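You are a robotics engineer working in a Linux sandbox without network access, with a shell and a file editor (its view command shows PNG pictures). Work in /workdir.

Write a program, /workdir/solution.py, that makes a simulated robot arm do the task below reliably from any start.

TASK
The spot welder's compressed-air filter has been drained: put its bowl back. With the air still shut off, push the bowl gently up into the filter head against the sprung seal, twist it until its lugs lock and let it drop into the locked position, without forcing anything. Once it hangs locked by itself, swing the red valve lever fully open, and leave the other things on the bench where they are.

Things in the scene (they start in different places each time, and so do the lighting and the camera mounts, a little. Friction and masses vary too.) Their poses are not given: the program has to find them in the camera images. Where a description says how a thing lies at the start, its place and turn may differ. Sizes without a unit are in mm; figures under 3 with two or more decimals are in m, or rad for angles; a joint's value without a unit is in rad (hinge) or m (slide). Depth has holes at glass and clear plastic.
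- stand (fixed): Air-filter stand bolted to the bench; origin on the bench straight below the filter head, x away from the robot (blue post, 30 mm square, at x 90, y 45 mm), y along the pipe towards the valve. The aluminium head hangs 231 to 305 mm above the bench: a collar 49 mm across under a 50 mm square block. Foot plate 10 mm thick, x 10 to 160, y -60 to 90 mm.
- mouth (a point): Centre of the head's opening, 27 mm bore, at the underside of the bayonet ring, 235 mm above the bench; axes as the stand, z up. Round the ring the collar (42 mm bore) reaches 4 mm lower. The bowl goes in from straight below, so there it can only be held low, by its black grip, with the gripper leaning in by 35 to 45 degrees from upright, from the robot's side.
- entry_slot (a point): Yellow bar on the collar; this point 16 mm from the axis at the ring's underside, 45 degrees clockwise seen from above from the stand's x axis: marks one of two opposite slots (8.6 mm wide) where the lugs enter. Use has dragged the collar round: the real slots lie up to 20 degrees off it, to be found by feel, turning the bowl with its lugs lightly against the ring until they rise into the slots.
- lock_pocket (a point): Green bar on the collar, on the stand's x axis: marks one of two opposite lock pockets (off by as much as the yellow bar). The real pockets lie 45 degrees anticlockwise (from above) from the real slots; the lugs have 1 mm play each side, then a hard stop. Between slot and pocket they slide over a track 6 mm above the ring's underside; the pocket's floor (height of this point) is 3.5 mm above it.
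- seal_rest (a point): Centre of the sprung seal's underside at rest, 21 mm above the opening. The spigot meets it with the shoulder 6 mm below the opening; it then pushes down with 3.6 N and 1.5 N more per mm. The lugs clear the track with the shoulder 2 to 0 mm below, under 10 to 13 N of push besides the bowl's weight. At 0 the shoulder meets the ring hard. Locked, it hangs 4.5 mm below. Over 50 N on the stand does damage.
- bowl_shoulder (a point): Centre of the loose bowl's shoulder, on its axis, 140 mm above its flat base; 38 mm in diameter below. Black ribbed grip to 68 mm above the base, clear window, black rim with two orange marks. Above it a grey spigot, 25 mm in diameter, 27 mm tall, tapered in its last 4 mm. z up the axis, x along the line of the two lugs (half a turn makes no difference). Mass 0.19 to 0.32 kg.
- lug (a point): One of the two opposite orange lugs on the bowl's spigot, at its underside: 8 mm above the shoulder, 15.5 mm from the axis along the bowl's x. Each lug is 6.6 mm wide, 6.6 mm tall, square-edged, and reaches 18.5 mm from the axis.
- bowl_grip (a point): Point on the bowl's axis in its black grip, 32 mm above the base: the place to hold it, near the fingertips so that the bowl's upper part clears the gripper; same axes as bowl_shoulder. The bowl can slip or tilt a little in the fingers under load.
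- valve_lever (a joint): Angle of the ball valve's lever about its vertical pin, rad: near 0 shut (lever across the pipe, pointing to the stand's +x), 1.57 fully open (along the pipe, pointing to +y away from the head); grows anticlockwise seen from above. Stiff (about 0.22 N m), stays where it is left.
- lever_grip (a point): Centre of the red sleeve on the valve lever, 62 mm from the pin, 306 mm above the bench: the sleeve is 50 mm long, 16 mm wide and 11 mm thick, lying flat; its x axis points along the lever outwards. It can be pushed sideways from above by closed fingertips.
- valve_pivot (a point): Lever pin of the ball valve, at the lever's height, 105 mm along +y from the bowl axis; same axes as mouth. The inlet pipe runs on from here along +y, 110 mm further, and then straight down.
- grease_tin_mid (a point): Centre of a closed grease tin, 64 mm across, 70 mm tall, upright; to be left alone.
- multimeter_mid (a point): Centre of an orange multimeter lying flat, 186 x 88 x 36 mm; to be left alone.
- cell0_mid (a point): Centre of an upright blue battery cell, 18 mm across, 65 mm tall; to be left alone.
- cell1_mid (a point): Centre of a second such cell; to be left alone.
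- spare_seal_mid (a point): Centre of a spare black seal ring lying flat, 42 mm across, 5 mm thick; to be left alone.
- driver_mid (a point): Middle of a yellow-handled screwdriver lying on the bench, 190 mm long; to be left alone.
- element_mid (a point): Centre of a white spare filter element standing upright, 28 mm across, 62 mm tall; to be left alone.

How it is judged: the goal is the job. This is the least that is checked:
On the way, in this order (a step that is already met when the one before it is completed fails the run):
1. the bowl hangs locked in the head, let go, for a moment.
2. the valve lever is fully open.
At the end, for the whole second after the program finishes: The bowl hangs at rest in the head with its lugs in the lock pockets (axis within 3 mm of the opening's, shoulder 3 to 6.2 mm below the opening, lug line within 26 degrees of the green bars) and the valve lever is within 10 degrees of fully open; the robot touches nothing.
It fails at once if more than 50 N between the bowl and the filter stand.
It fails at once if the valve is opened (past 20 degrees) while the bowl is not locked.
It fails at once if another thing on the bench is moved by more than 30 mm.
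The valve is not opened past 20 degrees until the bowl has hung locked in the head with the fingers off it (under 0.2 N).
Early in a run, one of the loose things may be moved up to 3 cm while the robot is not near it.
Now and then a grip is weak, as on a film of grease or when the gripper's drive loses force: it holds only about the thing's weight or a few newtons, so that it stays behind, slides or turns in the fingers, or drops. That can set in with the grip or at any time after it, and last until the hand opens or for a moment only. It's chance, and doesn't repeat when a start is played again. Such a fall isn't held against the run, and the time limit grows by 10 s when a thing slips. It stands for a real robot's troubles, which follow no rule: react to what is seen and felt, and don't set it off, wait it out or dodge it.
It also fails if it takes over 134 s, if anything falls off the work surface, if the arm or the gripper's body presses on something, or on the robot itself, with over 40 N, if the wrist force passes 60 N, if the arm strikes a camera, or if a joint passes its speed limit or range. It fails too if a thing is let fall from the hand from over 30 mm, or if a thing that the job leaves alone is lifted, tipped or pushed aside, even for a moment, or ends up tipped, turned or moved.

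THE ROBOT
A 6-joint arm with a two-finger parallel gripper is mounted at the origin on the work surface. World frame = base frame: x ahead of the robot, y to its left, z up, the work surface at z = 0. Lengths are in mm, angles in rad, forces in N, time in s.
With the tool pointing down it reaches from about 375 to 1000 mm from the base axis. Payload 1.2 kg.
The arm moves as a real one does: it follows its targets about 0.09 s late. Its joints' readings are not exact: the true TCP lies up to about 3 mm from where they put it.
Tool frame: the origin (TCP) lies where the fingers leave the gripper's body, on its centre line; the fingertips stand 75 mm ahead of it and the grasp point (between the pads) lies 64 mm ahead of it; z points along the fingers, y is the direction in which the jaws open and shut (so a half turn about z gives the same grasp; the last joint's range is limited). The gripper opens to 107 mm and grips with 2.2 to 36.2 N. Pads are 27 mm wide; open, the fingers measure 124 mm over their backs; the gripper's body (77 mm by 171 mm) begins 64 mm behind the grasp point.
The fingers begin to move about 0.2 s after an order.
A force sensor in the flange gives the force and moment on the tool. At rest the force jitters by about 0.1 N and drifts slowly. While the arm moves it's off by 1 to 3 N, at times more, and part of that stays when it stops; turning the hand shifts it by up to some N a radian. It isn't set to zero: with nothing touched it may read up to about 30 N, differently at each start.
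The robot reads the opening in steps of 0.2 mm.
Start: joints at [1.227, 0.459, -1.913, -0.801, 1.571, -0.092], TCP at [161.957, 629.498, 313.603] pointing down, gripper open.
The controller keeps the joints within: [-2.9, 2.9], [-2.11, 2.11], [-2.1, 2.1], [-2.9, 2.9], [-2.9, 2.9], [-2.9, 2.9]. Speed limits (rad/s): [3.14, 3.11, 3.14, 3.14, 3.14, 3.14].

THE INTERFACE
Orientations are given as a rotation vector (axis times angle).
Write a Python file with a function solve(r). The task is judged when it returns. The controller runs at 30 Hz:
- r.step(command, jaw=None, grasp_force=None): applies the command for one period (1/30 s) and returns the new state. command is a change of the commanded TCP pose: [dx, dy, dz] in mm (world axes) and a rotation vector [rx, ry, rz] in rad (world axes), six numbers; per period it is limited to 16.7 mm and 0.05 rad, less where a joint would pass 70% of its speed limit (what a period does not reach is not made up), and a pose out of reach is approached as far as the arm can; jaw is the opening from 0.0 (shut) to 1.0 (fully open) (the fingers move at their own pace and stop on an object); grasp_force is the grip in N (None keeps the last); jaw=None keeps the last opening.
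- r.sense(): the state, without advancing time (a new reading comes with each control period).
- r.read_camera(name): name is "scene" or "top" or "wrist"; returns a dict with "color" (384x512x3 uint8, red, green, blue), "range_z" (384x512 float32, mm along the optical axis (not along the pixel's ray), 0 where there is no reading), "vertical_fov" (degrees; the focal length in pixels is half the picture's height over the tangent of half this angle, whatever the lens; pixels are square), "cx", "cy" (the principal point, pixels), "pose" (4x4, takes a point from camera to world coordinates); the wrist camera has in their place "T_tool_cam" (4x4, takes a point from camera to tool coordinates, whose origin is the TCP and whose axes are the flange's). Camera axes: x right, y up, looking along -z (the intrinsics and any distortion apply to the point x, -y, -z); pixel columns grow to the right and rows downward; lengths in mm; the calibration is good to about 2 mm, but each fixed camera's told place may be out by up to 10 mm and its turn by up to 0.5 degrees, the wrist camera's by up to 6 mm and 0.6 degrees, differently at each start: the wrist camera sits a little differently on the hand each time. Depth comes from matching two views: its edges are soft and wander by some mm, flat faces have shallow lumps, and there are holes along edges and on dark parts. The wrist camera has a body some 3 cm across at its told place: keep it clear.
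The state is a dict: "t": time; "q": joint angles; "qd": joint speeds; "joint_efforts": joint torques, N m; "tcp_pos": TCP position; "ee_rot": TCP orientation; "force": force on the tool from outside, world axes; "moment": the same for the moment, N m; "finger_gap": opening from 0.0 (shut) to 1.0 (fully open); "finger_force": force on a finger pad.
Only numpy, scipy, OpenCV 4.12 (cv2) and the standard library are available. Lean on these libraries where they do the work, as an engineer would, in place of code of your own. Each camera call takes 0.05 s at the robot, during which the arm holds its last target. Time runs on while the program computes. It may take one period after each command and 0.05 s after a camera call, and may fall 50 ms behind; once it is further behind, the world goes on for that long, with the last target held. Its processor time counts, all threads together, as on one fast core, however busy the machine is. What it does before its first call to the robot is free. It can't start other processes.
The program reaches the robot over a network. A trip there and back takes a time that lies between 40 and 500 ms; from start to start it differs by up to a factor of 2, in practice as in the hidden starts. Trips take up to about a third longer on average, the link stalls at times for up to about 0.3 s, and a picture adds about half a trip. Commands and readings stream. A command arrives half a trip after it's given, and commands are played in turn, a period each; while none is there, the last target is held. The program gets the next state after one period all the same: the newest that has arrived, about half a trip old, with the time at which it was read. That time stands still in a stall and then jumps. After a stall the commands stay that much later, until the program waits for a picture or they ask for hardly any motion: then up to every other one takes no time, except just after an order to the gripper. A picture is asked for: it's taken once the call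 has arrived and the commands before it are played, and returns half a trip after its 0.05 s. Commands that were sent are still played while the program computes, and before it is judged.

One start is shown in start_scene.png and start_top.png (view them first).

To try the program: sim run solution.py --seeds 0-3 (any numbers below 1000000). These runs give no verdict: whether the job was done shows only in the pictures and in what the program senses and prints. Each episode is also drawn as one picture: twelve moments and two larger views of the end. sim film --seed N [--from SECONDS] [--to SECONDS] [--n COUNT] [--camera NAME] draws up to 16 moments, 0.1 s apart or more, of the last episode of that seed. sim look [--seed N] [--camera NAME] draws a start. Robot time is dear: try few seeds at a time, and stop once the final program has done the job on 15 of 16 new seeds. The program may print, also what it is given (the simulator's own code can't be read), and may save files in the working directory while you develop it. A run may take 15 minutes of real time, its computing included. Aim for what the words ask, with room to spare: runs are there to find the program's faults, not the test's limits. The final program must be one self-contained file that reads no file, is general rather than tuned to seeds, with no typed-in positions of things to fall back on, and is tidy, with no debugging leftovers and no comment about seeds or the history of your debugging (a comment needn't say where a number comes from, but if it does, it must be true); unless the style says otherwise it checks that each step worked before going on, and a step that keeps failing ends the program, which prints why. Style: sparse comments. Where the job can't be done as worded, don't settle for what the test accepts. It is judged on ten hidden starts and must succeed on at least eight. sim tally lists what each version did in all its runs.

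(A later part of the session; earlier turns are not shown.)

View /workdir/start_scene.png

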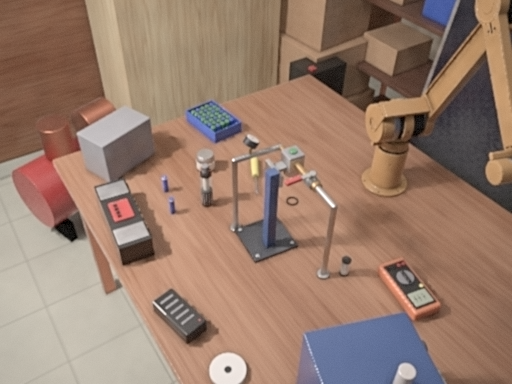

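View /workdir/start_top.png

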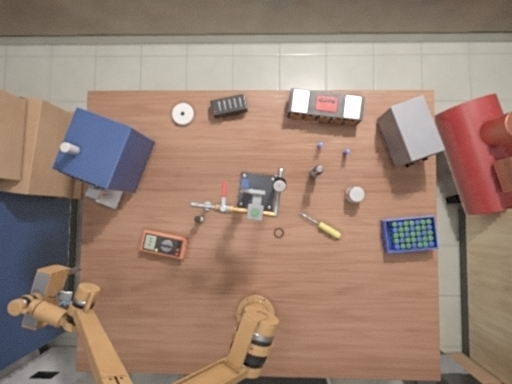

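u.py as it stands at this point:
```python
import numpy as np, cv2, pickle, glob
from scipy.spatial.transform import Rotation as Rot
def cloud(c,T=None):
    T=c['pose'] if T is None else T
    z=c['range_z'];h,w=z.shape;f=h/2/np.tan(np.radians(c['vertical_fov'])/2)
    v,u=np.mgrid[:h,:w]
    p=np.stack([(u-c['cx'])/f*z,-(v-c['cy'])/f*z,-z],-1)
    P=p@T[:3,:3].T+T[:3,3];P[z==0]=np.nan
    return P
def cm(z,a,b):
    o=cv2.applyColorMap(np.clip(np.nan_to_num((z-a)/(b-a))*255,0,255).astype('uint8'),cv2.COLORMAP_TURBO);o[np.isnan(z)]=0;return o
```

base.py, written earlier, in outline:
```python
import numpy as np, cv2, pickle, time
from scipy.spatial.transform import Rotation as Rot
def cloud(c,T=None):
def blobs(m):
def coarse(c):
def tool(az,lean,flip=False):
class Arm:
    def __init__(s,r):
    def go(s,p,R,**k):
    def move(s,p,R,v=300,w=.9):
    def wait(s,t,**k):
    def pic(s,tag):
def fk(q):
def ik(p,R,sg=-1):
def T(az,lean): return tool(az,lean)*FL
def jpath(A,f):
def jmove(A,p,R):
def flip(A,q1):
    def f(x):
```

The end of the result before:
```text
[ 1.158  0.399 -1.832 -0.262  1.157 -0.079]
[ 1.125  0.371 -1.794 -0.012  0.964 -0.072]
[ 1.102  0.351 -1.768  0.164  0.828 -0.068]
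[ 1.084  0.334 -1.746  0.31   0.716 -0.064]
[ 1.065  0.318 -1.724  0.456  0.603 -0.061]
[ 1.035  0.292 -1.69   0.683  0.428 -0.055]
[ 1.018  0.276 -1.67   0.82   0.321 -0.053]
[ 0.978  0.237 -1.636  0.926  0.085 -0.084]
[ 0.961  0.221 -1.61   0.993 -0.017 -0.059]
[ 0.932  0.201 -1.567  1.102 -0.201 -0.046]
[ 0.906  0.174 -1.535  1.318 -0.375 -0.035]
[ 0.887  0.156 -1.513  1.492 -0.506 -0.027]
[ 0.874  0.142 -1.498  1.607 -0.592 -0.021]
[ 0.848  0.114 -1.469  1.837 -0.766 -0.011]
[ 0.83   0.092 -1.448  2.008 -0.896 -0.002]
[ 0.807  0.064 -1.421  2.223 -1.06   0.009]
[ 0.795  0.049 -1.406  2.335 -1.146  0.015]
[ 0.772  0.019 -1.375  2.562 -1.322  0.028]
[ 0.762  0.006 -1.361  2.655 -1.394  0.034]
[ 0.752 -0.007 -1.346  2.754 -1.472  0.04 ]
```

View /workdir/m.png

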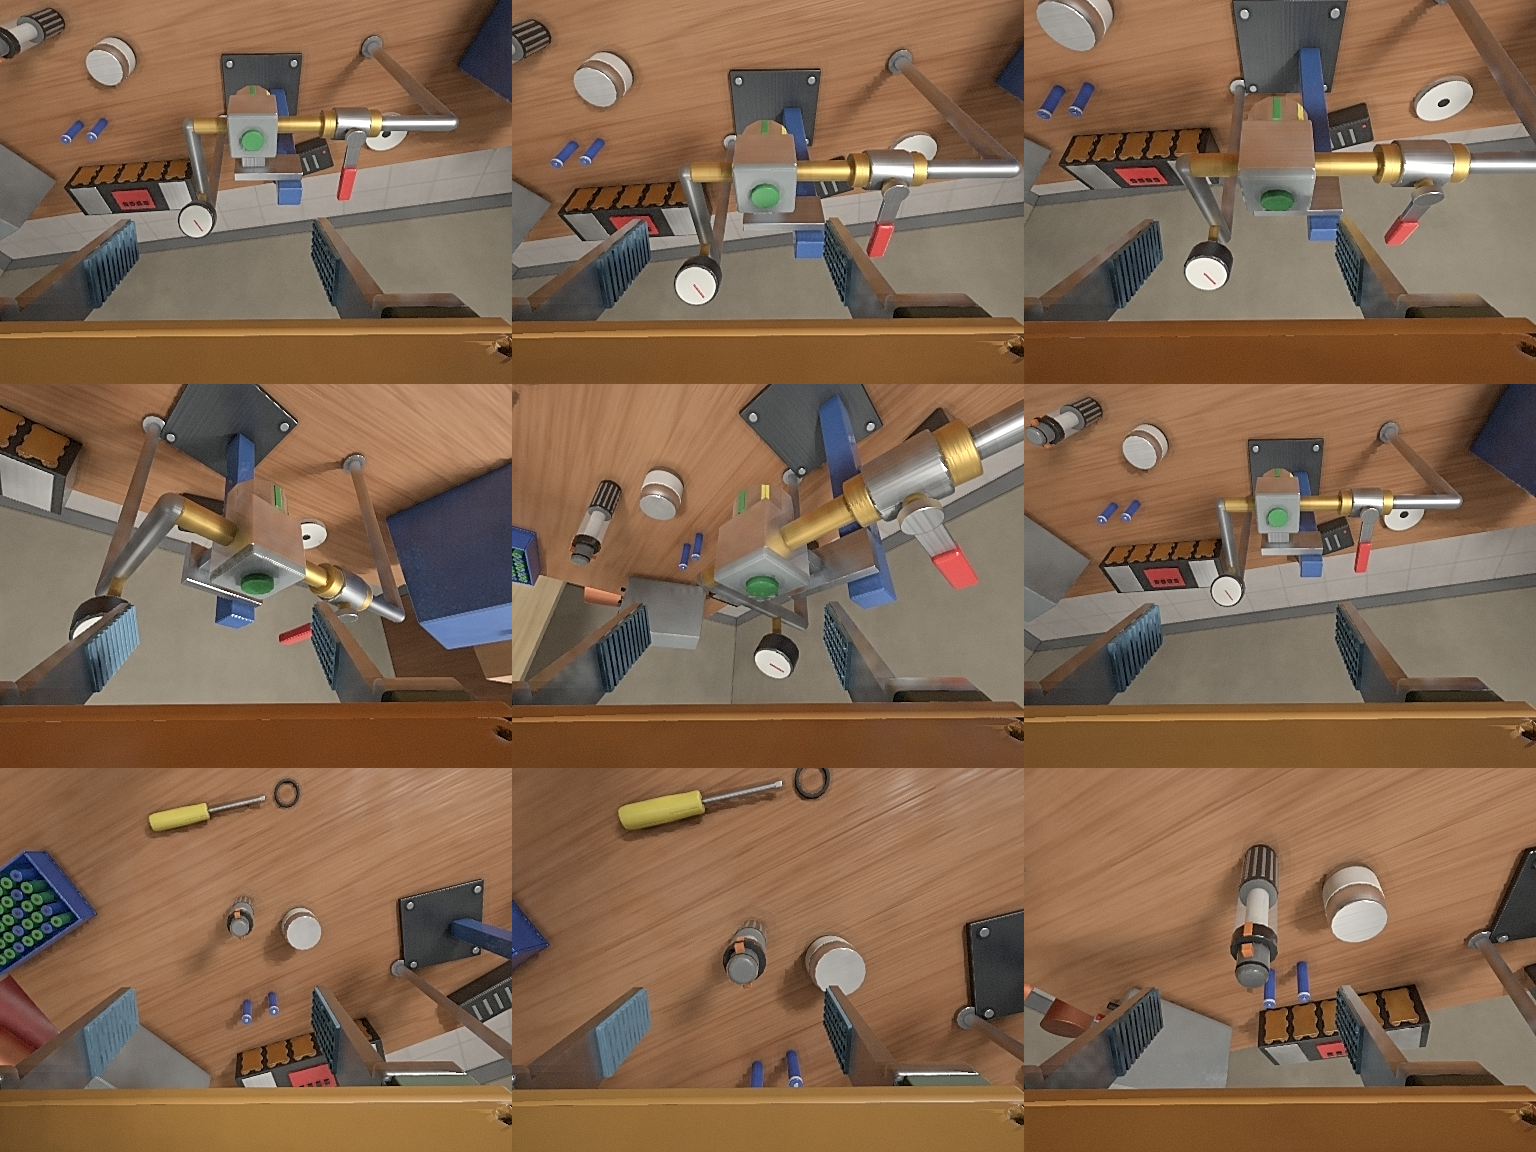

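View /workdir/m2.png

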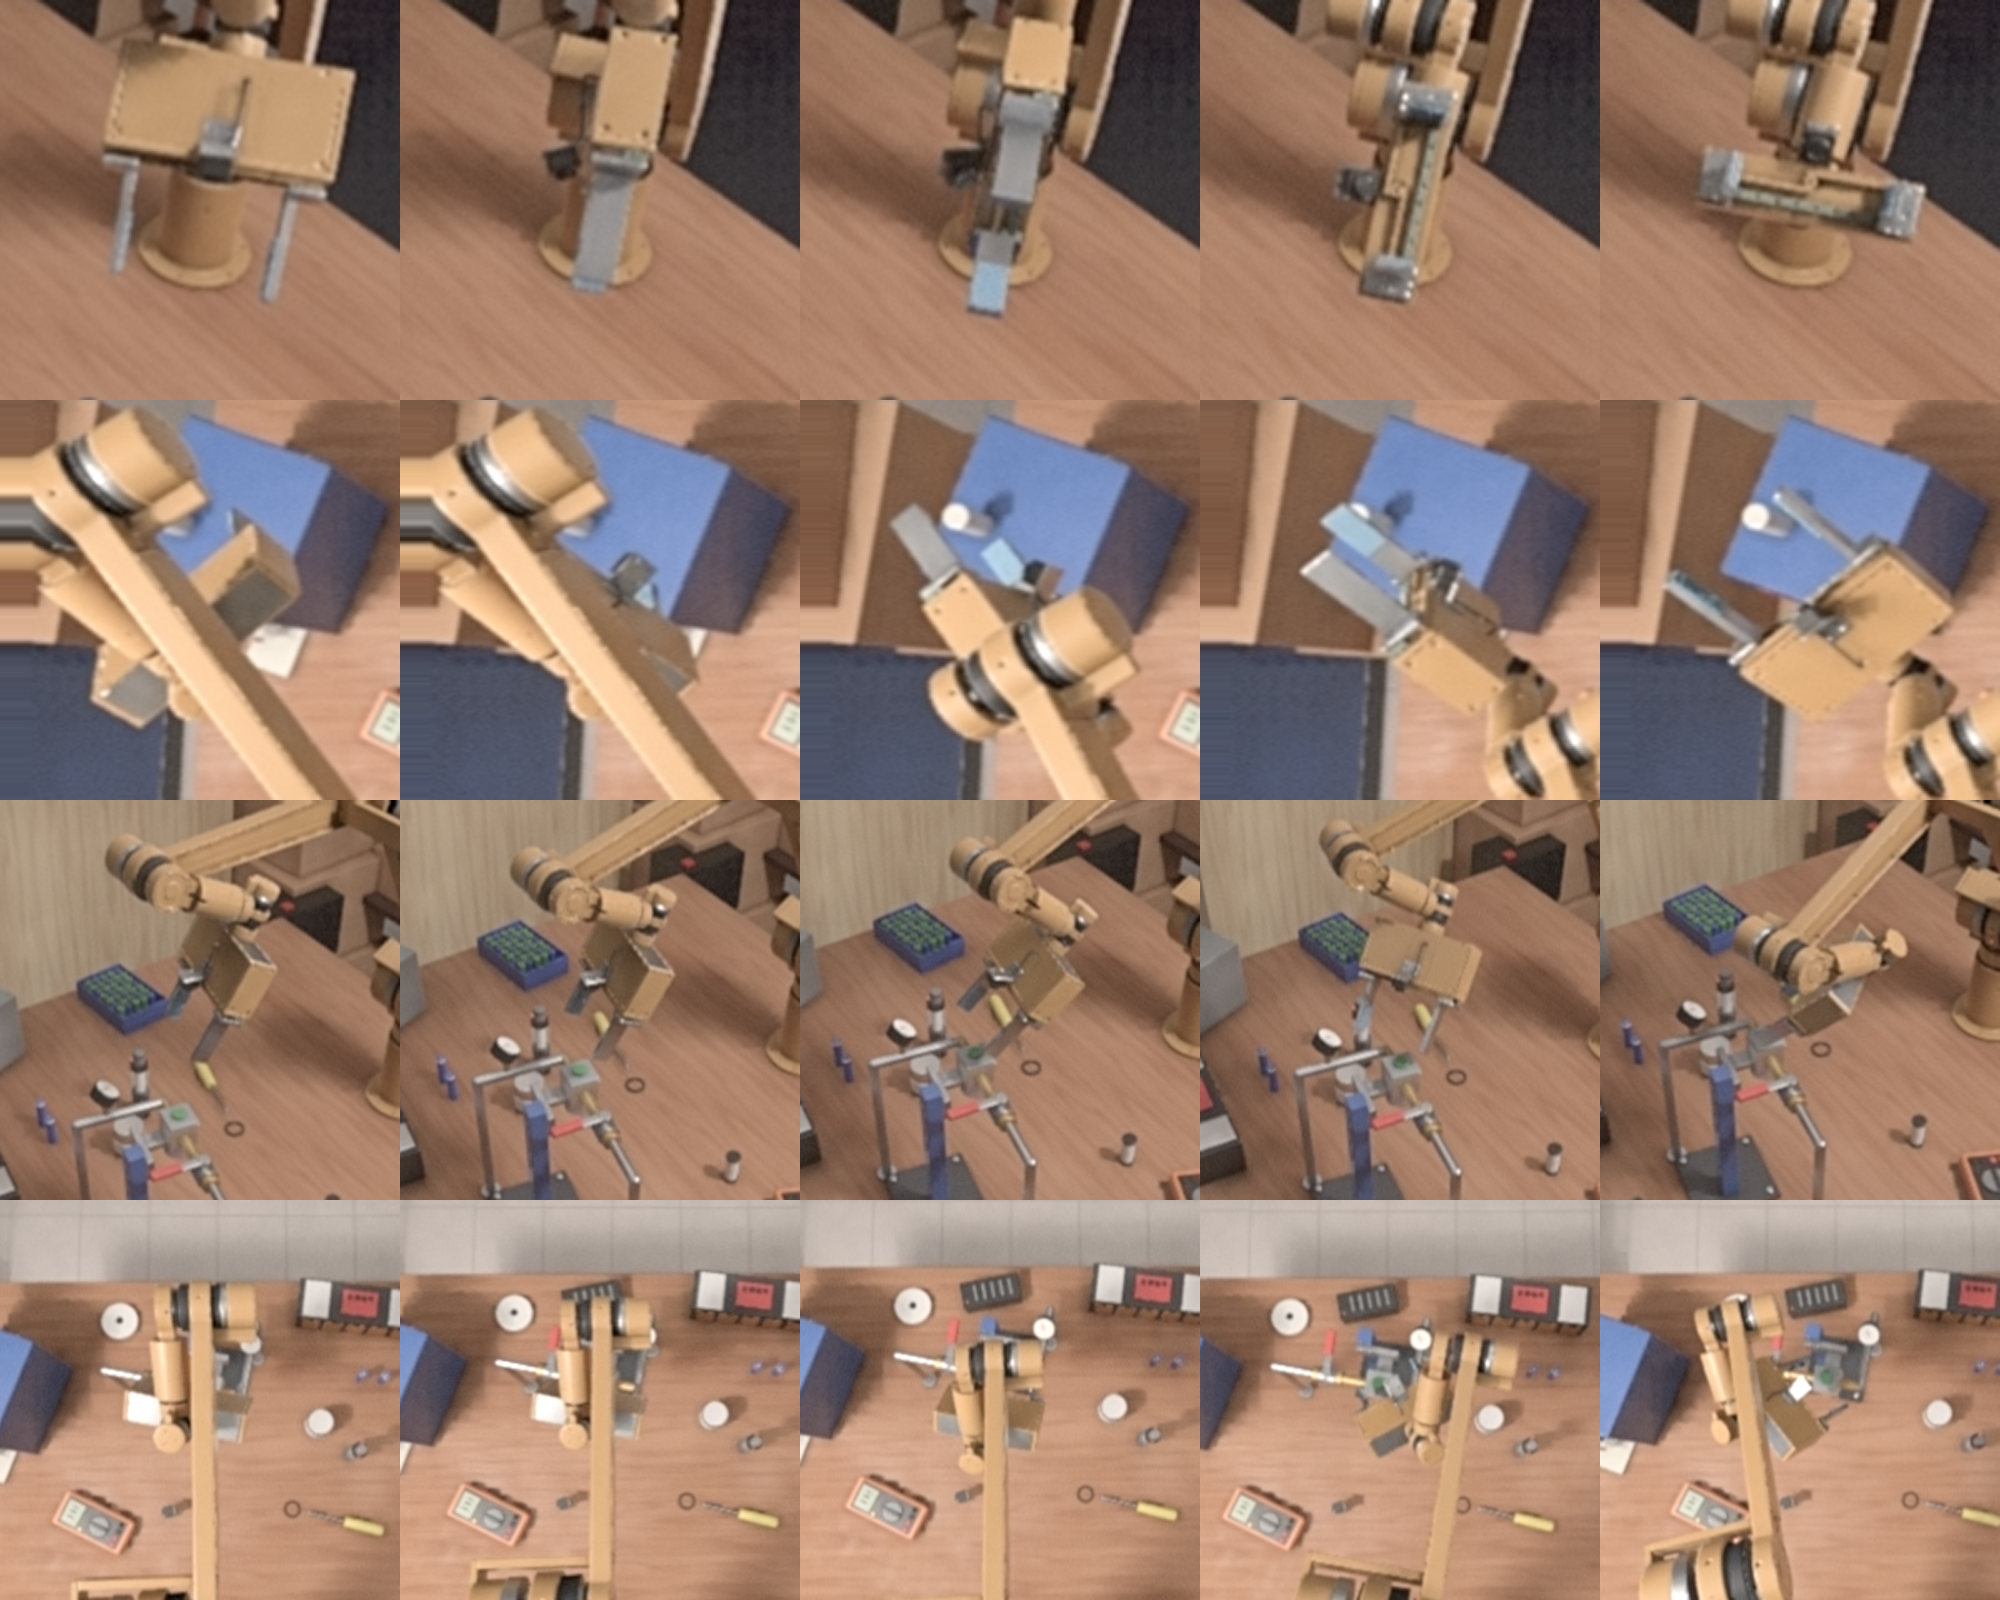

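```bash
cd /workdir; cat > g.py <<'E'
from u import *
from base import *
D=pickle.load(open('d/p2_615.pkl','rb'))
def proj(c,p):
    T=np.linalg.inv(c['pose']);q=p@T[:3,:3].T+T[:3,3];f=192/np.tan(np.radians(c['vertical_fov'])/2);return c['cx']+f*q[...,0]/-q[...,2],c['cy']-f*q[...,1]/-q[...,2]
def plane(c,o,a,b,ra,rb,sc=3):
    B,A=np.meshgrid(np.arange(*rb,1/sc),np.arange(*ra,1/sc),indexing='ij')
    u,v=proj(c,o+A[...,None]*a+B[...,None]*b)
    im=cv2.remap(c['color'][...,::-1].copy(),u.astype('f4'),v.astype('f4'),cv2.INTER_CUBIC)
    for x in range(ra[0],ra[1],20):
        cv2.putText(im,str(x),((x-ra[0])*sc,12),0,.4,(0,255,0))
        for z in range(rb[0],rb[1],20):
            cv2.circle(im,((x-ra[0])*sc,(z-rb[0])*sc),2,(0,255,0) if x*z else (0,0,255),-1)
            if x==ra[0]:cv2.putText(im,str(z),(0,(z-rb[0])*sc),0,.4,(0,255,0))
    return im
out=[]
for i,k,ax in ((1,0,0),(0,0,1),(2,0,0),(3,1,0),(4,1,1),(9,0,1)):
    e=D['ex'][i];R=Rot.from_rotvec(e[2]['ee_rot']).as_matrix();p=e[2]['tcp_pos']
    cam=R.T@(e[k]['pose'][:3,3]-p);print(i,k,cam.round())
    out.append(plane(e[k],p,R[:,ax],R[:,2],(-100,100),(-140,100)))
cv2.imwrite('m.png',np.vstack([np.hstack(out[:3]),np.hstack(out[3:])]))
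E
python3 g.py
```

View /workdir/m.png

```text
1 0 [-27. 993. 140.]
0 0 [-993.  -26.  143.]
2 0 [-27. 670. 747.]
3 1 [-277.  772.  225.]
4 1 [-772. -276.  225.]
9 0 [-1216.   514.    44.]
```

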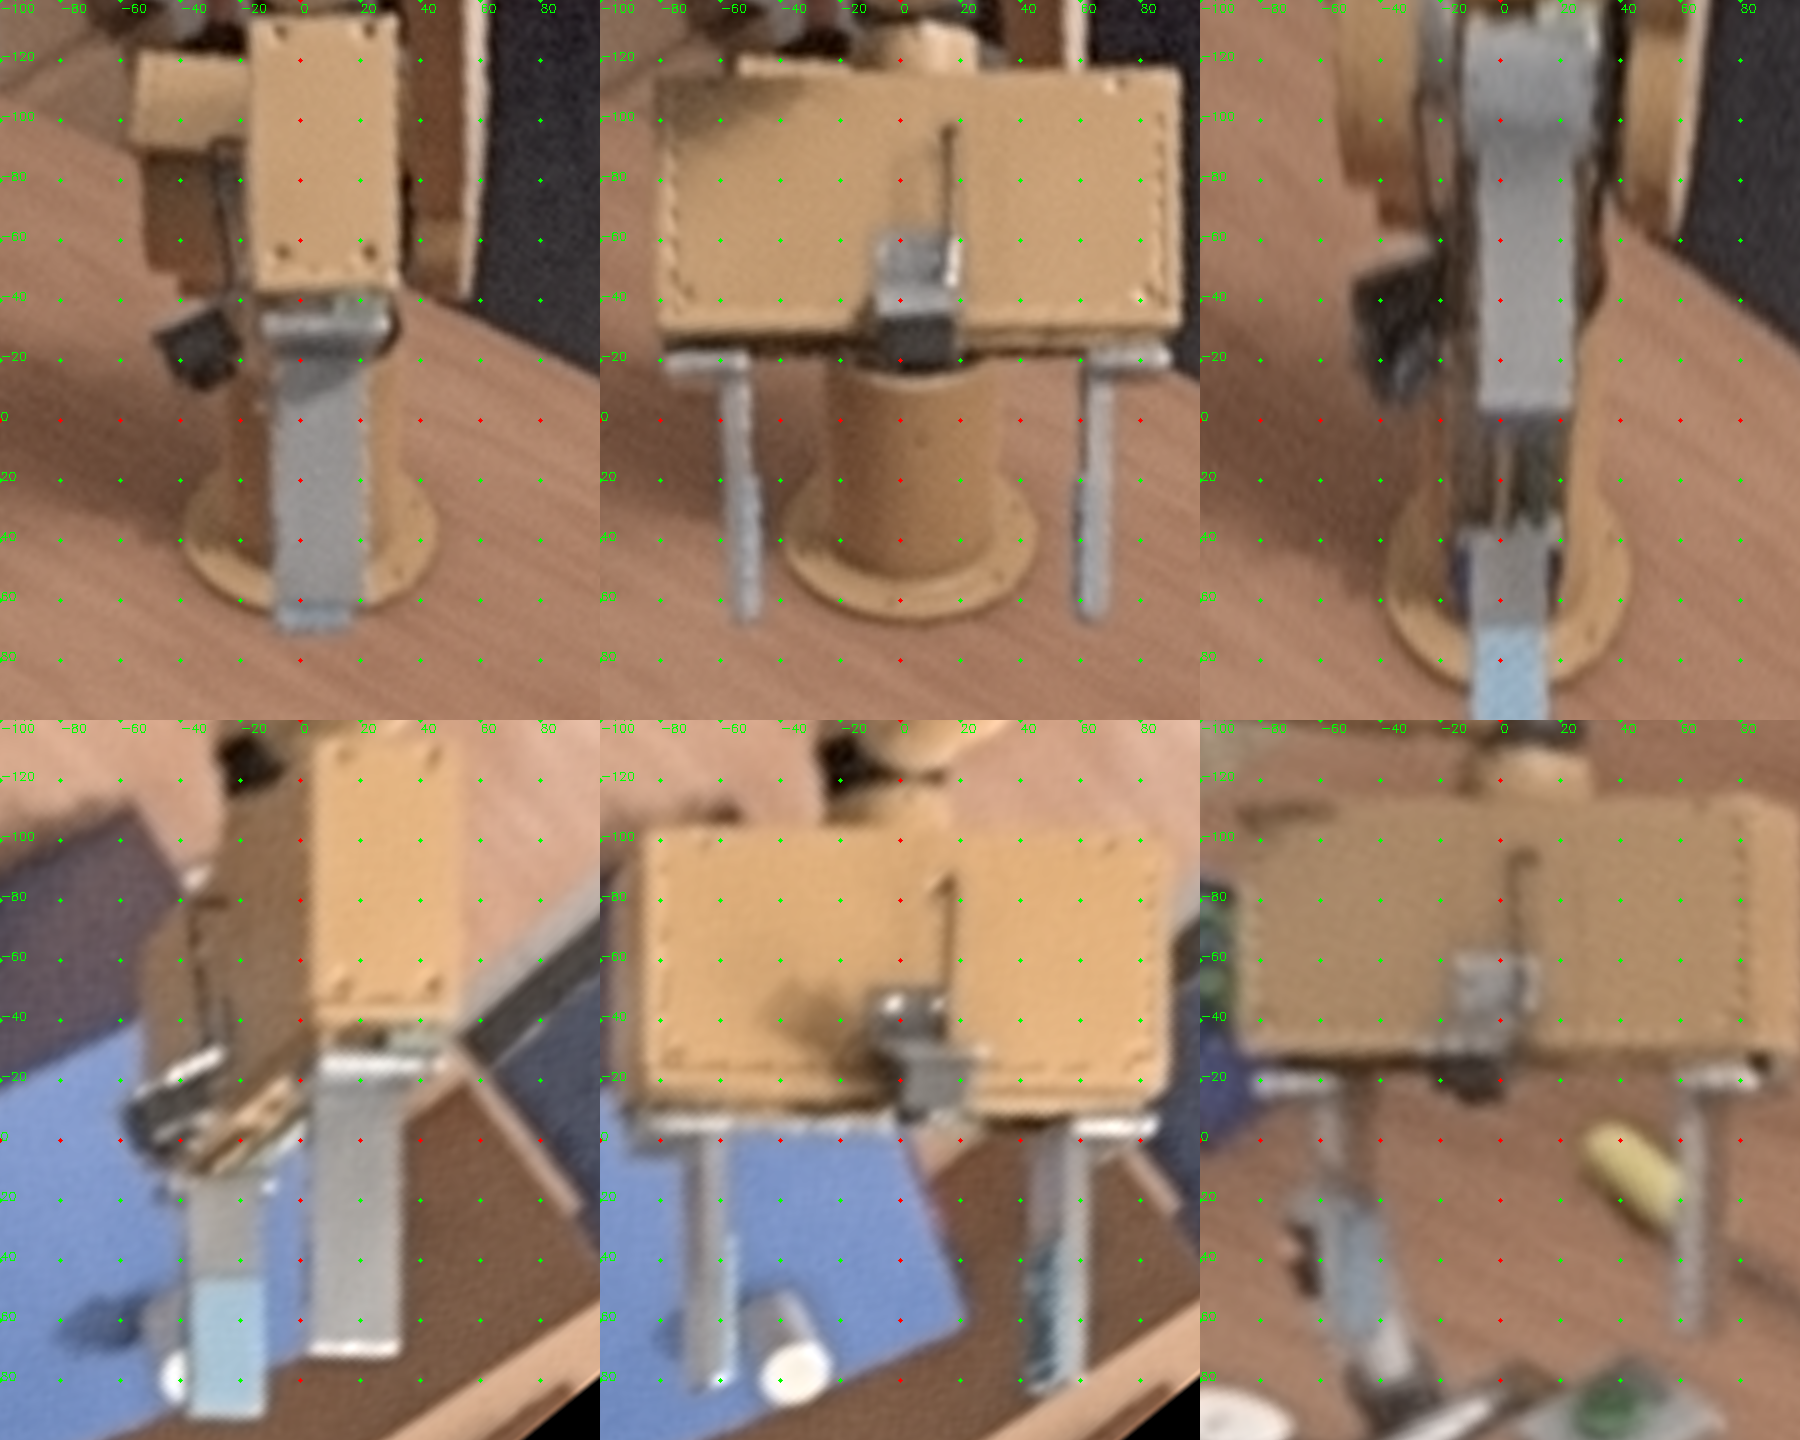

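```bash
cd /workdir; cat > g2.py <<'E'
from u import *
from base import *
from scipy.optimize import least_squares
np.set_printoptions(precision=2,suppress=True,linewidth=160)
D=pickle.load(open('d/p2_615.pkl','rb'))
def TT(c):
    T=np.eye(4);T[:3,:3]=Rot.from_rotvec(c['s']['ee_rot']).as_matrix();T[:3,3]=c['s']['tcp_pos'];return T
obs=[]
for c in D['pics'][6:]:
    P=cloud(c,TT(c)@c['T_tool_cam']);m=abs(P[...,2])<12;m&=(P[...,0]<800)
    q=P[m];A=np.c_[q[:,:2]-q[:,:2].mean(0),np.ones(len(q))];w=np.linalg.lstsq(A,q[:,2],rcond=None)[0]
    H,S,V=cv2.cvtColor(c['color'],cv2.COLOR_RGB2HSV).astype(int).transpose(2,0,1)
    print(c['tag'],w*[1000,1000,1],np.std(A@w-q[:,2]).round(2),end=' ')
    if c['tag'][0]=='h':
        b=blobs((H>45)&(H<90)&(S>70)&(P[...,2]>295))[0];v,u=np.nonzero(b);print(b.sum(),np.nanmedian(P[b],0),end='');obs.append((c,u.mean(),v.mean(),np.median(c['range_z'][b])))
    print()
def res(x,obs):
    o=[]
    for c,u,v,d in obs:
        E=np.eye(4);E[:3,:3]=Rot.from_rotvec(x[6:9]).as_matrix();C=c['T_tool_cam']@E;C[:3,3]+=x[3:6]
        q=np.linalg.inv(TT(c)@C)@np.r_[x[:3],1];f=192/np.tan(np.radians(c['vertical_fov'])/2)
        o+=[(c['cx']+f*q[0]/-q[2]-u)/.4,(c['cy']-f*q[1]/-q[2]-v)/.4,(-q[2]-3-d)/2]
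    return np.r_[o,x[3:6]/3,x[6:9]/.005]
for sub in ([0,1,2,3,4,5],[1,3,4],[0,3,4],[1,2,3]):
    s=least_squares(res,np.r_[615,66,308,np.zeros(6)],args=([obs[i] for i in sub],));print(s.x[:6],np.degrees(s.x[6:]),s.fun[:-6],np.sqrt(np.diag(np.linalg.inv(s.jac.T@s.jac)))[:6])
    if len(sub)==6:x=s.x
yaw=np.radians(-11.5);Rs=Rot.from_euler('z',yaw).as_matrix()
ims=[np.zeros((800,800,3),'uint8') for _ in range(3)]
for c in D['pics'][6:12]:
    E=np.eye(4);E[:3,:3]=Rot.from_rotvec(x[6:9]).as_matrix();C=c['T_tool_cam']@E;C[:3,3]+=x[3:6]
    P=(cloud(c,TT(c)@C)-[*x[:2],0])@Rs;m=(c['range_z']>150)&(P[...,2]>150)&(abs(P[...,0]-50)<150)&(abs(P[...,1]-70)<190)
    q=P[m];col=c['color'][m][:,::-1]
    for im,(a,b,oa,ob) in zip(ims,((1,0,130,250),(1,2,130,450),(0,2,130,450))):
        im[np.clip((2*(ob-q[:,b])).astype(int),0,799),np.clip((2*(q[:,a]+oa)).astype(int),0,799)]=col
for im,(oa,ob) in zip(ims,((130,250),(130,450),(130,450))):
    for a in range(-120,270,20):
        cv2.putText(im,str(a),(2*(a+oa),790),0,.35,(0,255,0))
        for b in range(-140,440,20):
            cv2.circle(im,(2*(a+oa),2*(ob-b)),1,(0,255,0),-1);cv2.putText(im,str(b),(0,2*(ob-b)),0,.35,(0,255,0))
z=[cv2.resize(D['pics'][i]['color'][v-50:v+50,u-50:u+50,::-1],(600,600),interpolation=cv2.INTER_CUBIC) for i,u,v in((13,232,190),(14,232,180),(14,232,110),(8,250,170))]
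cv2.imwrite('m.png',np.vstack([np.hstack(ims),np.hstack(z)]))
E
python3 g2.py
```

View /workdir/m.png

```text
h [ 6.42 -7.75  5.92] 1.4 365 [611.17  63.76 315.53]
h0 [ 5.71 -7.63  5.46] 1.26 520 [609.72  64.97 315.64]
h1 [ 6.43 -4.22  5.96] 1.21 568 [607.21  65.71 315.46]
h2 [ 7.53 -3.68  4.35] 1.39 553 [607.16  62.3  315.38]
h3 [ 6.   -2.23  6.23] 1.57 554 [608.69  68.61 315.85]
h [ 5.75 -7.6   5.84] 1.46 291 [611.59  63.72 314.94]
b [  3.43 -13.08   3.81] 2.31 
b0 [  3.74 -13.83   2.99] 2.04 
b1 [ 2.76 -6.67  4.04] 1.58 
[611.45  64.24 309.12   1.32  -1.17   3.33] [ 0.33 -0.24 -0.22] [ 0.94 -0.68 -0.43 -0.4   0.2   0.02 -1.62 -0.43  0.62  0.54  0.92  0.73  0.71 -0.29  1.14  0.08  0.02 -0.74] [0.32 0.54 1.64 1.55 0.79 1.56]
[611.38  63.89 309.91   1.11  -0.34   3.63] [ 0.15  0.07 -0.  ] [-0.52 -0.61 -0.42  0.11  0.5   0.27  0.33 -0.04  0.89] [0.32 0.57 1.83 1.61 0.95 1.7 ]
[611.32  63.66 308.84   1.5   -1.1    3.58] [ 0.32 -0.15 -0.12] [ 0.58 -0.68 -0.42 -0.31  0.17  0.54 -0.12  0.22  1.28] [0.33 0.6  2.03 1.82 0.86 1.99]
[612.22  63.04 311.6   -0.12  -1.8    2.6 ] [ 0.06 -0.04 -0.01] [ 0.74 -0.31 -0.35 -0.68  0.17  0.62 -0.02  0.08  0.34] [0.5  1.03 2.05 1.73 1.25 1.79]
```

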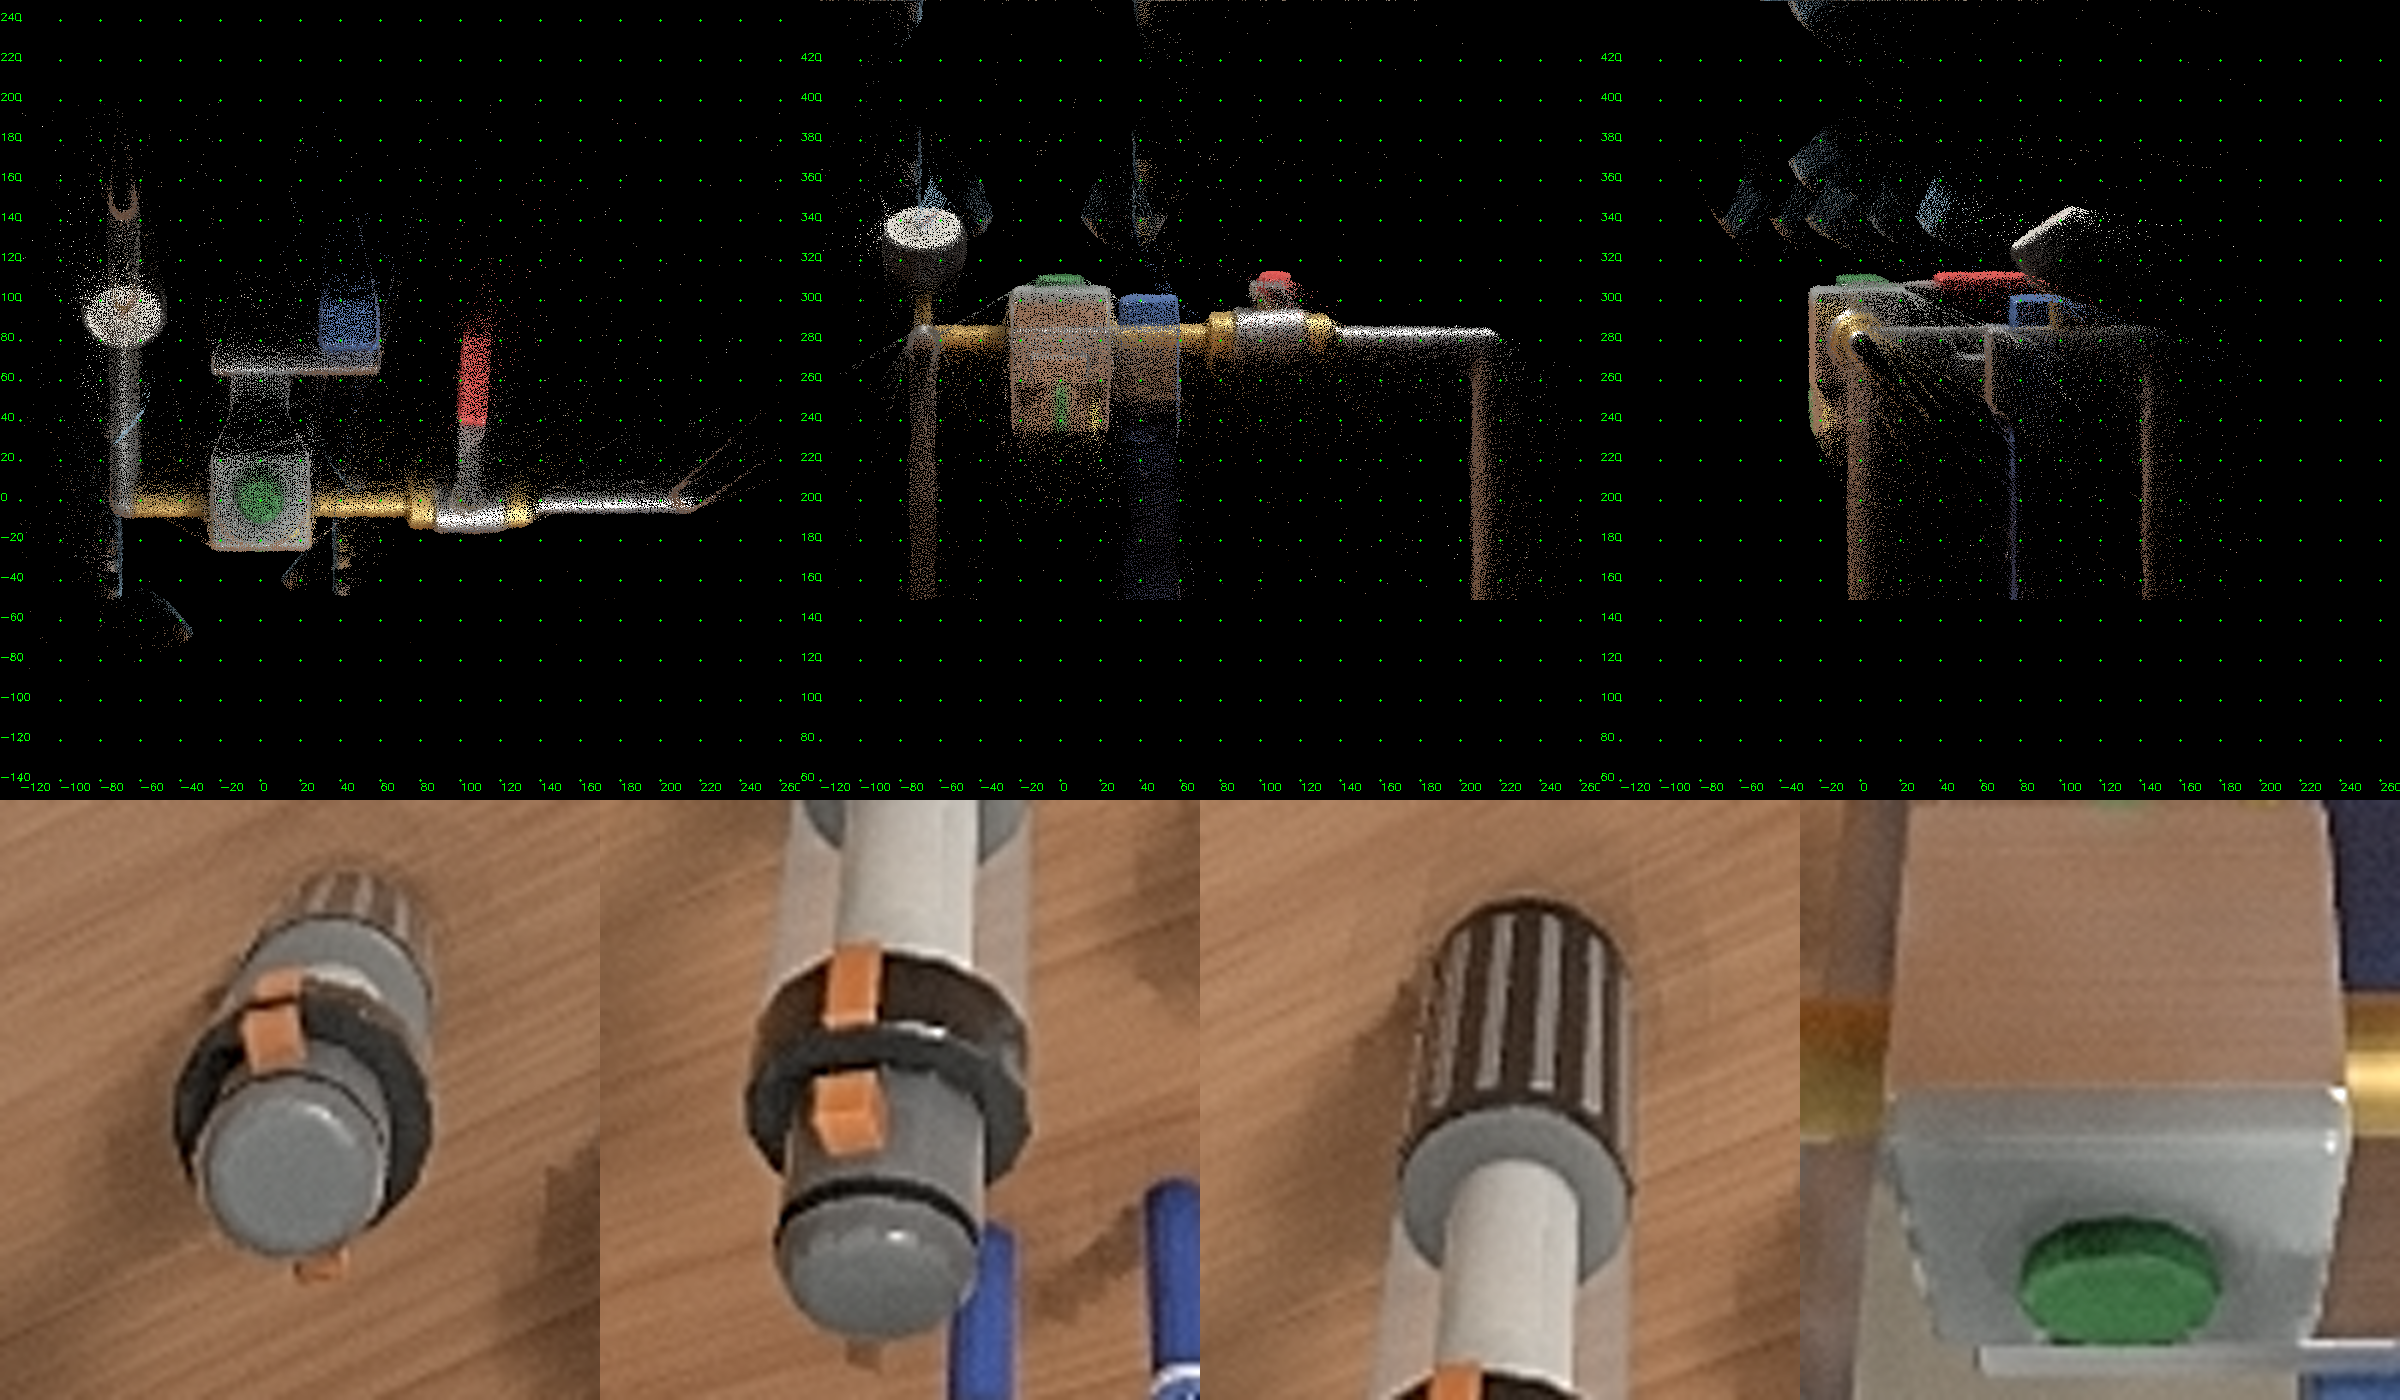

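```bash
cd /workdir; cat > g3.py <<'E'
exec(open('g.py').read().split('out=[]')[0])
out=[]
D1=pickle.load(open('d/p1_615.pkl','rb'));D['ex'].append((D1['sc'],D1['tp'],D1['log'][-1]))
for i,k,ax in ((8,1,1),(12,1,1),(13,1,1),(14,1,1),(9,0,0),(13,0,0),(14,0,0),(15,0,0)):
    e=D['ex'][i];q=e[2]['q'];R=(Rot.from_euler('z',q[0])*Rot.from_euler('y',q[1]-q[2]+q[3])).as_matrix()
    W=e[2]['tcp_pos']-142.69*Rot.from_rotvec(e[2]['ee_rot']).apply([0,0,1]);p=W-153.79*R[:,2]
    cam=R.T@(e[k]['pose'][:3,3]-p);print(i,k,cam.round())
    out.append(plane(e[k],p,R[:,ax],R[:,2],(-160,80) if ax else (-120,120),(-80,220),2))
cv2.imwrite('m.png',np.vstack([np.hstack(out[:4]),np.hstack(out[4:])]))
E
python3 g3.py
```

View /workdir/m.png

```text
8 1 [ 632. -114. -389.]
12 1 [758. 144. 255.]
13 1 [898. 141. 360.]
14 1 [ 830.  158. -317.]
9 0 [ 284. 1020. -657.]
13 0 [ 787. 1305.  284.]
14 0 [ 726. 1324. -273.]
15 0 [-458. 1186.  711.]
```

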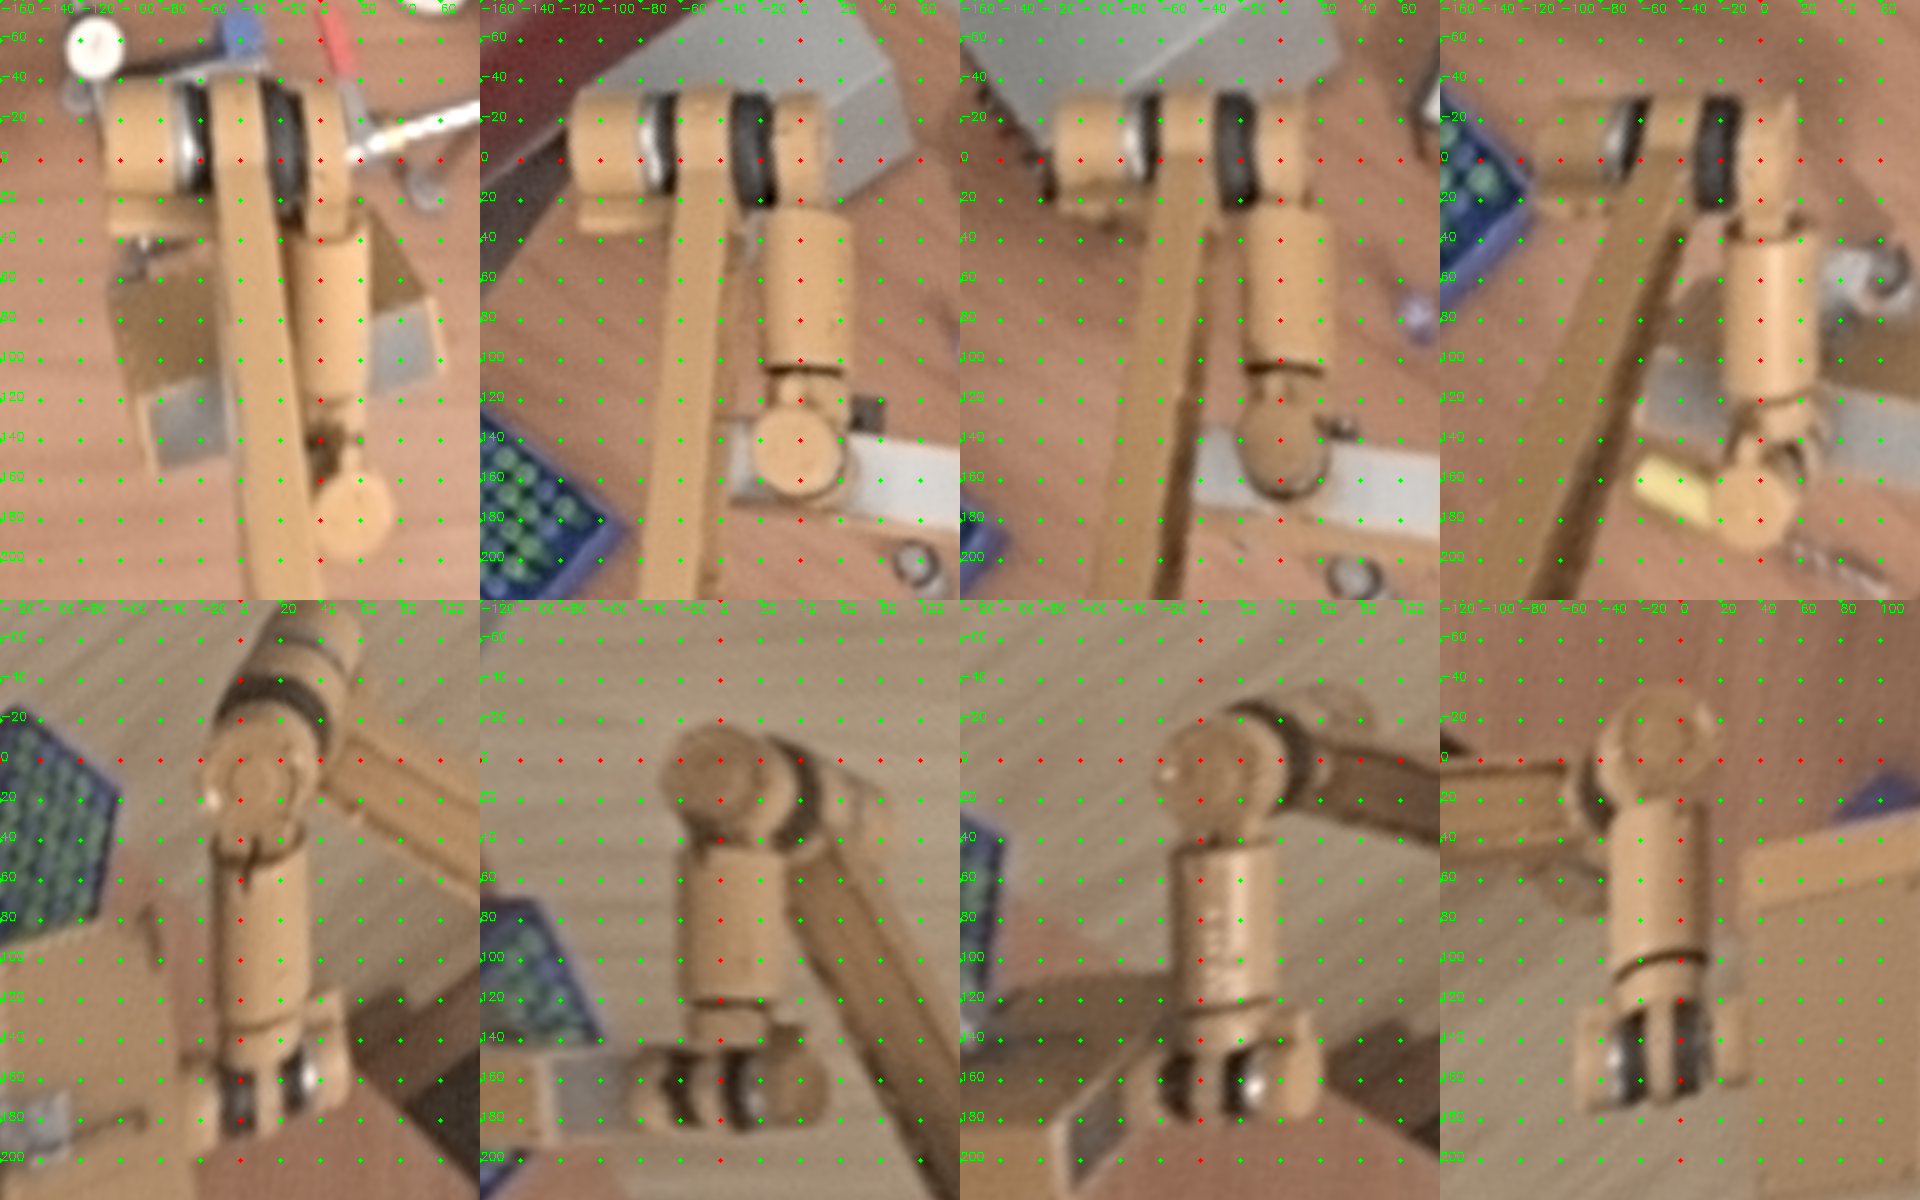

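```bash
cd /workdir; cat > cl.py <<'E'
from base import *
def seg(P,a,b):
    d=b-a;t=np.clip((P-a)@d/(d@d),0,1);return np.linalg.norm(P-a-t[:,None]*d,axis=1)
def box(P,lo,hi): return np.linalg.norm(np.maximum(np.maximum(lo-P,P-hi),0),axis=1)
def rod(a,b,r):
    a,b=np.array(a,float),np.array(b,float);n=int(np.linalg.norm(b-a)/6)+2;return np.c_[np.linspace(a,b,n),np.full(n,r)]
def stand():
    o=[rod((0,-68,280),(0,212,280),9),rod((0,212,280),(0,212,0),9),rod((0,85,280),(0,125,280),16),rod((0,-68,280),(148,-68,280),9),rod((148,-68,280),(148,-68,0),9),
    rod((95,-68,322),(95,-68,326),24),rod((90,45,0),(90,45,285),21),rod((0,105,303),(82,105,303),11),rod((25,0,270),(66,0,270),18),rod((66,-20,270),(66,50,270),18),rod((0,0,298),(0,0,300),13)]
    for x in(-23,0,23):
        for y in(-23,0,23):o.append(rod((x,y,263),(x,y,303),2))
    for a in np.arange(12)*np.pi/6:o.append(rod((23*np.cos(a),23*np.sin(a),233),(23*np.cos(a),23*np.sin(a),260),2))
    return np.vstack(o)
def clear(p,R,O):
    q=ik(p,R);P=O[:,:3];L=R.inv().apply(P-p);W=p-R.apply([0,0,142.69]);R1=Rot.from_euler('z',q[0]);c=q[1]-q[2]+q[3];b=q[1]-q[2]
    w1=W-R1.apply([153.79*np.sin(c),0,153.79*np.cos(c)]);y=R1.apply([0,1,0]);A=np.array
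    d=dict(body=box(L,A([-23,-86,-106]),A([23,86,-8])),lump=seg(L,A([-38,0,-18.]),A([-30,0,-35.]))-18,cam=np.linalg.norm(L-[70.5,20.3,-83],axis=1)-20,
    hous=seg(P,w1+5*y,w1-104*y)-30,link=seg(P,w1,W)-24,fore=seg(P,w1-50*y,w1-50*y-R1.apply([379*np.sin(b),0,379*np.cos(b)]))-24,hub=seg(L,A([0,0,-110.]),A([0,0,-170.]))-23)
    d={k:(v-O[:,3]).min() for k,v in d.items()};k=min(d,key=d.get);return q,k,d[k]
if __name__=='__main__':
  for hx,hy,yaw in ((612,64,-11),(461,139,-3),(578,-9,4),(578,183,11)):
    O=stand();O[:,:3]=Rot.from_euler('z',np.radians(yaw)).apply(O[:,:3])+[hx,hy,0]
    for lean in (44,48):
      for zg in (95,112,127):
        s=f'{hx} {lean} {zg}: '
        for ps in range(-45,121,15):
            R=T(np.radians(ps+yaw),np.radians(lean));q,k,d=clear(np.array([hx,hy,zg])-R.apply([-2,0,66]),R,O)
            s+=f'{ps}:{k[0]}{d:.0f}{"!" if q[2]<-2.08 else ""} '.ljust(10)
        print(s)
E
python3 cl.py
```

```text
612 44 95: -45:h-31  -30:h-22  -15:h-3   0:h14     15:l14    30:l22    45:l11    60:h10    75:l33    90:l32    105:b30   120:b-1   
612 44 112: -45:h-33  -30:h-5   -15:h14   0:l17     15:l17    30:l17    45:l17    60:h9     75:l17    90:l17    105:l17   120:b-1   
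612 44 127: -45:h-18  -30:l3    -15:l4    0:l3      15:l4     30:l3     45:l4     60:l3     75:l4     90:l3     105:l4    120:b-1   
612 48 95: -45:l-31  -30:h-24  -15:h-3   0:h14     15:h19    30:h25    45:l19    60:h24    75:l38    90:l37    105:b30   120:b-1   
612 48 112: -45:h-39  -30:h-8   -15:h13   0:l21     15:l22    30:l21    45:l22    60:l21    75:l22    90:l21    105:l22   120:b-1   
612 48 127: -45:h-24  -30:h7    -15:l9    0:l8      15:l9     30:l8     45:l9     60:l8     75:l9     90:l8     105:l9    120:b-1   
461 44 95: -45:l-28  -30:h-29  -15:h-6   0:h11!    15:l15!   30:l23!   45:l13    60:h16    75:l33    90:l32    105:b30   120:b-1   
461 44 112: -45:h-37  -30:h-12  -15:h11   0:l17!    15:l17!   30:l17!   45:l17    60:h14    75:l17    90:l17    105:l17   120:b-1   
461 44 127: -45:h-30  -30:l3    -15:l4    0:l3!     15:l4!    30:l3!    45:l4     60:l3     75:l4     90:l3     105:l4    120:b-1   
461 48 95: -45:h-23  -30:h-34  -15:h-10  0:h12!    15:h19!   30:h25!   45:l21!   60:h31    75:l38    90:l37    105:b30   120:b-1   
461 48 112: -45:h-29  -30:h-17  -15:h7    0:l21!    15:l22!   30:l21!   45:l22    60:l21    75:l22    90:l21    105:l22   120:b-1   
461 48 127: -45:h-38  -30:h-2   -15:l9    0:l8!     15:l9!    30:l8!    45:l9     60:l8     75:l9     90:l8     105:l9    120:b-1   
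578 44 95: -45:l-25  -30:h5    -15:l14   0:h16     15:h26    30:l27    45:l33    60:l32    75:l33    90:l32    105:b30   120:b-1   
578 44 112: -45:l-11  -30:l17   -15:l17   0:l17     15:l17    30:l17    45:l17    60:l17    75:l17    90:l17    105:l17   120:b-1   
578 44 127: -45:l2    -30:l3    -15:l4    0:l3      15:l4     30:l3     45:l4     60:l3     75:l4     90:l3     105:l4    120:b-1   
578 48 95: -45:l-21  -30:h8    -15:h19   0:h21     15:h32    30:h31    45:l38    60:l37    75:l38    90:l37    105:b30   120:b-1   
578 48 112: -45:l-8   -30:l21   -15:l22   0:l21     15:l22    30:l21    45:l22    60:l21    75:l22    90:l21    105:l22   120:b-1   
578 48 127: -45:l4    -30:l8    -15:l9    0:l8      15:l9     30:l8     45:l9     60:l8     75:l9     90:l8     105:l9    120:b-1   
578 44 95: -45:h-30  -30:h-8   -15:h9    0:h17     15:l16    30:l19    45:l23    60:l32    75:l33    90:l32    105:b30   120:b-1   
578 44 112: -45:h-13  -30:h9    -15:l17   0:l17     15:l17    30:l17    45:l17    60:l17    75:l17    90:l17    105:l17   120:b-1   
578 44 127: -45:l-4   -30:l3    -15:l4    0:l3      15:l4     30:l3     45:l4     60:l3     75:l4     90:l3     105:l4    120:b-1   
578 48 95: -45:h-34  -30:h-11  -15:h11   0:h22     15:h19    30:h23    45:l32    60:l37    75:l38    90:l37    105:b30   120:b-1   
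578 48 112: -45:h-17  -30:h6    -15:l22   0:l21     15:l22    30:l21    45:l22    60:l21    75:l22    90:l21    105:l22   120:b-1   
578 48 127: -45:h-2   -30:l8    -15:l9    0:l8      15:l9     30:l8     45:l9     60:l8     75:l9     90:l8     105:l9    120:b-1
```

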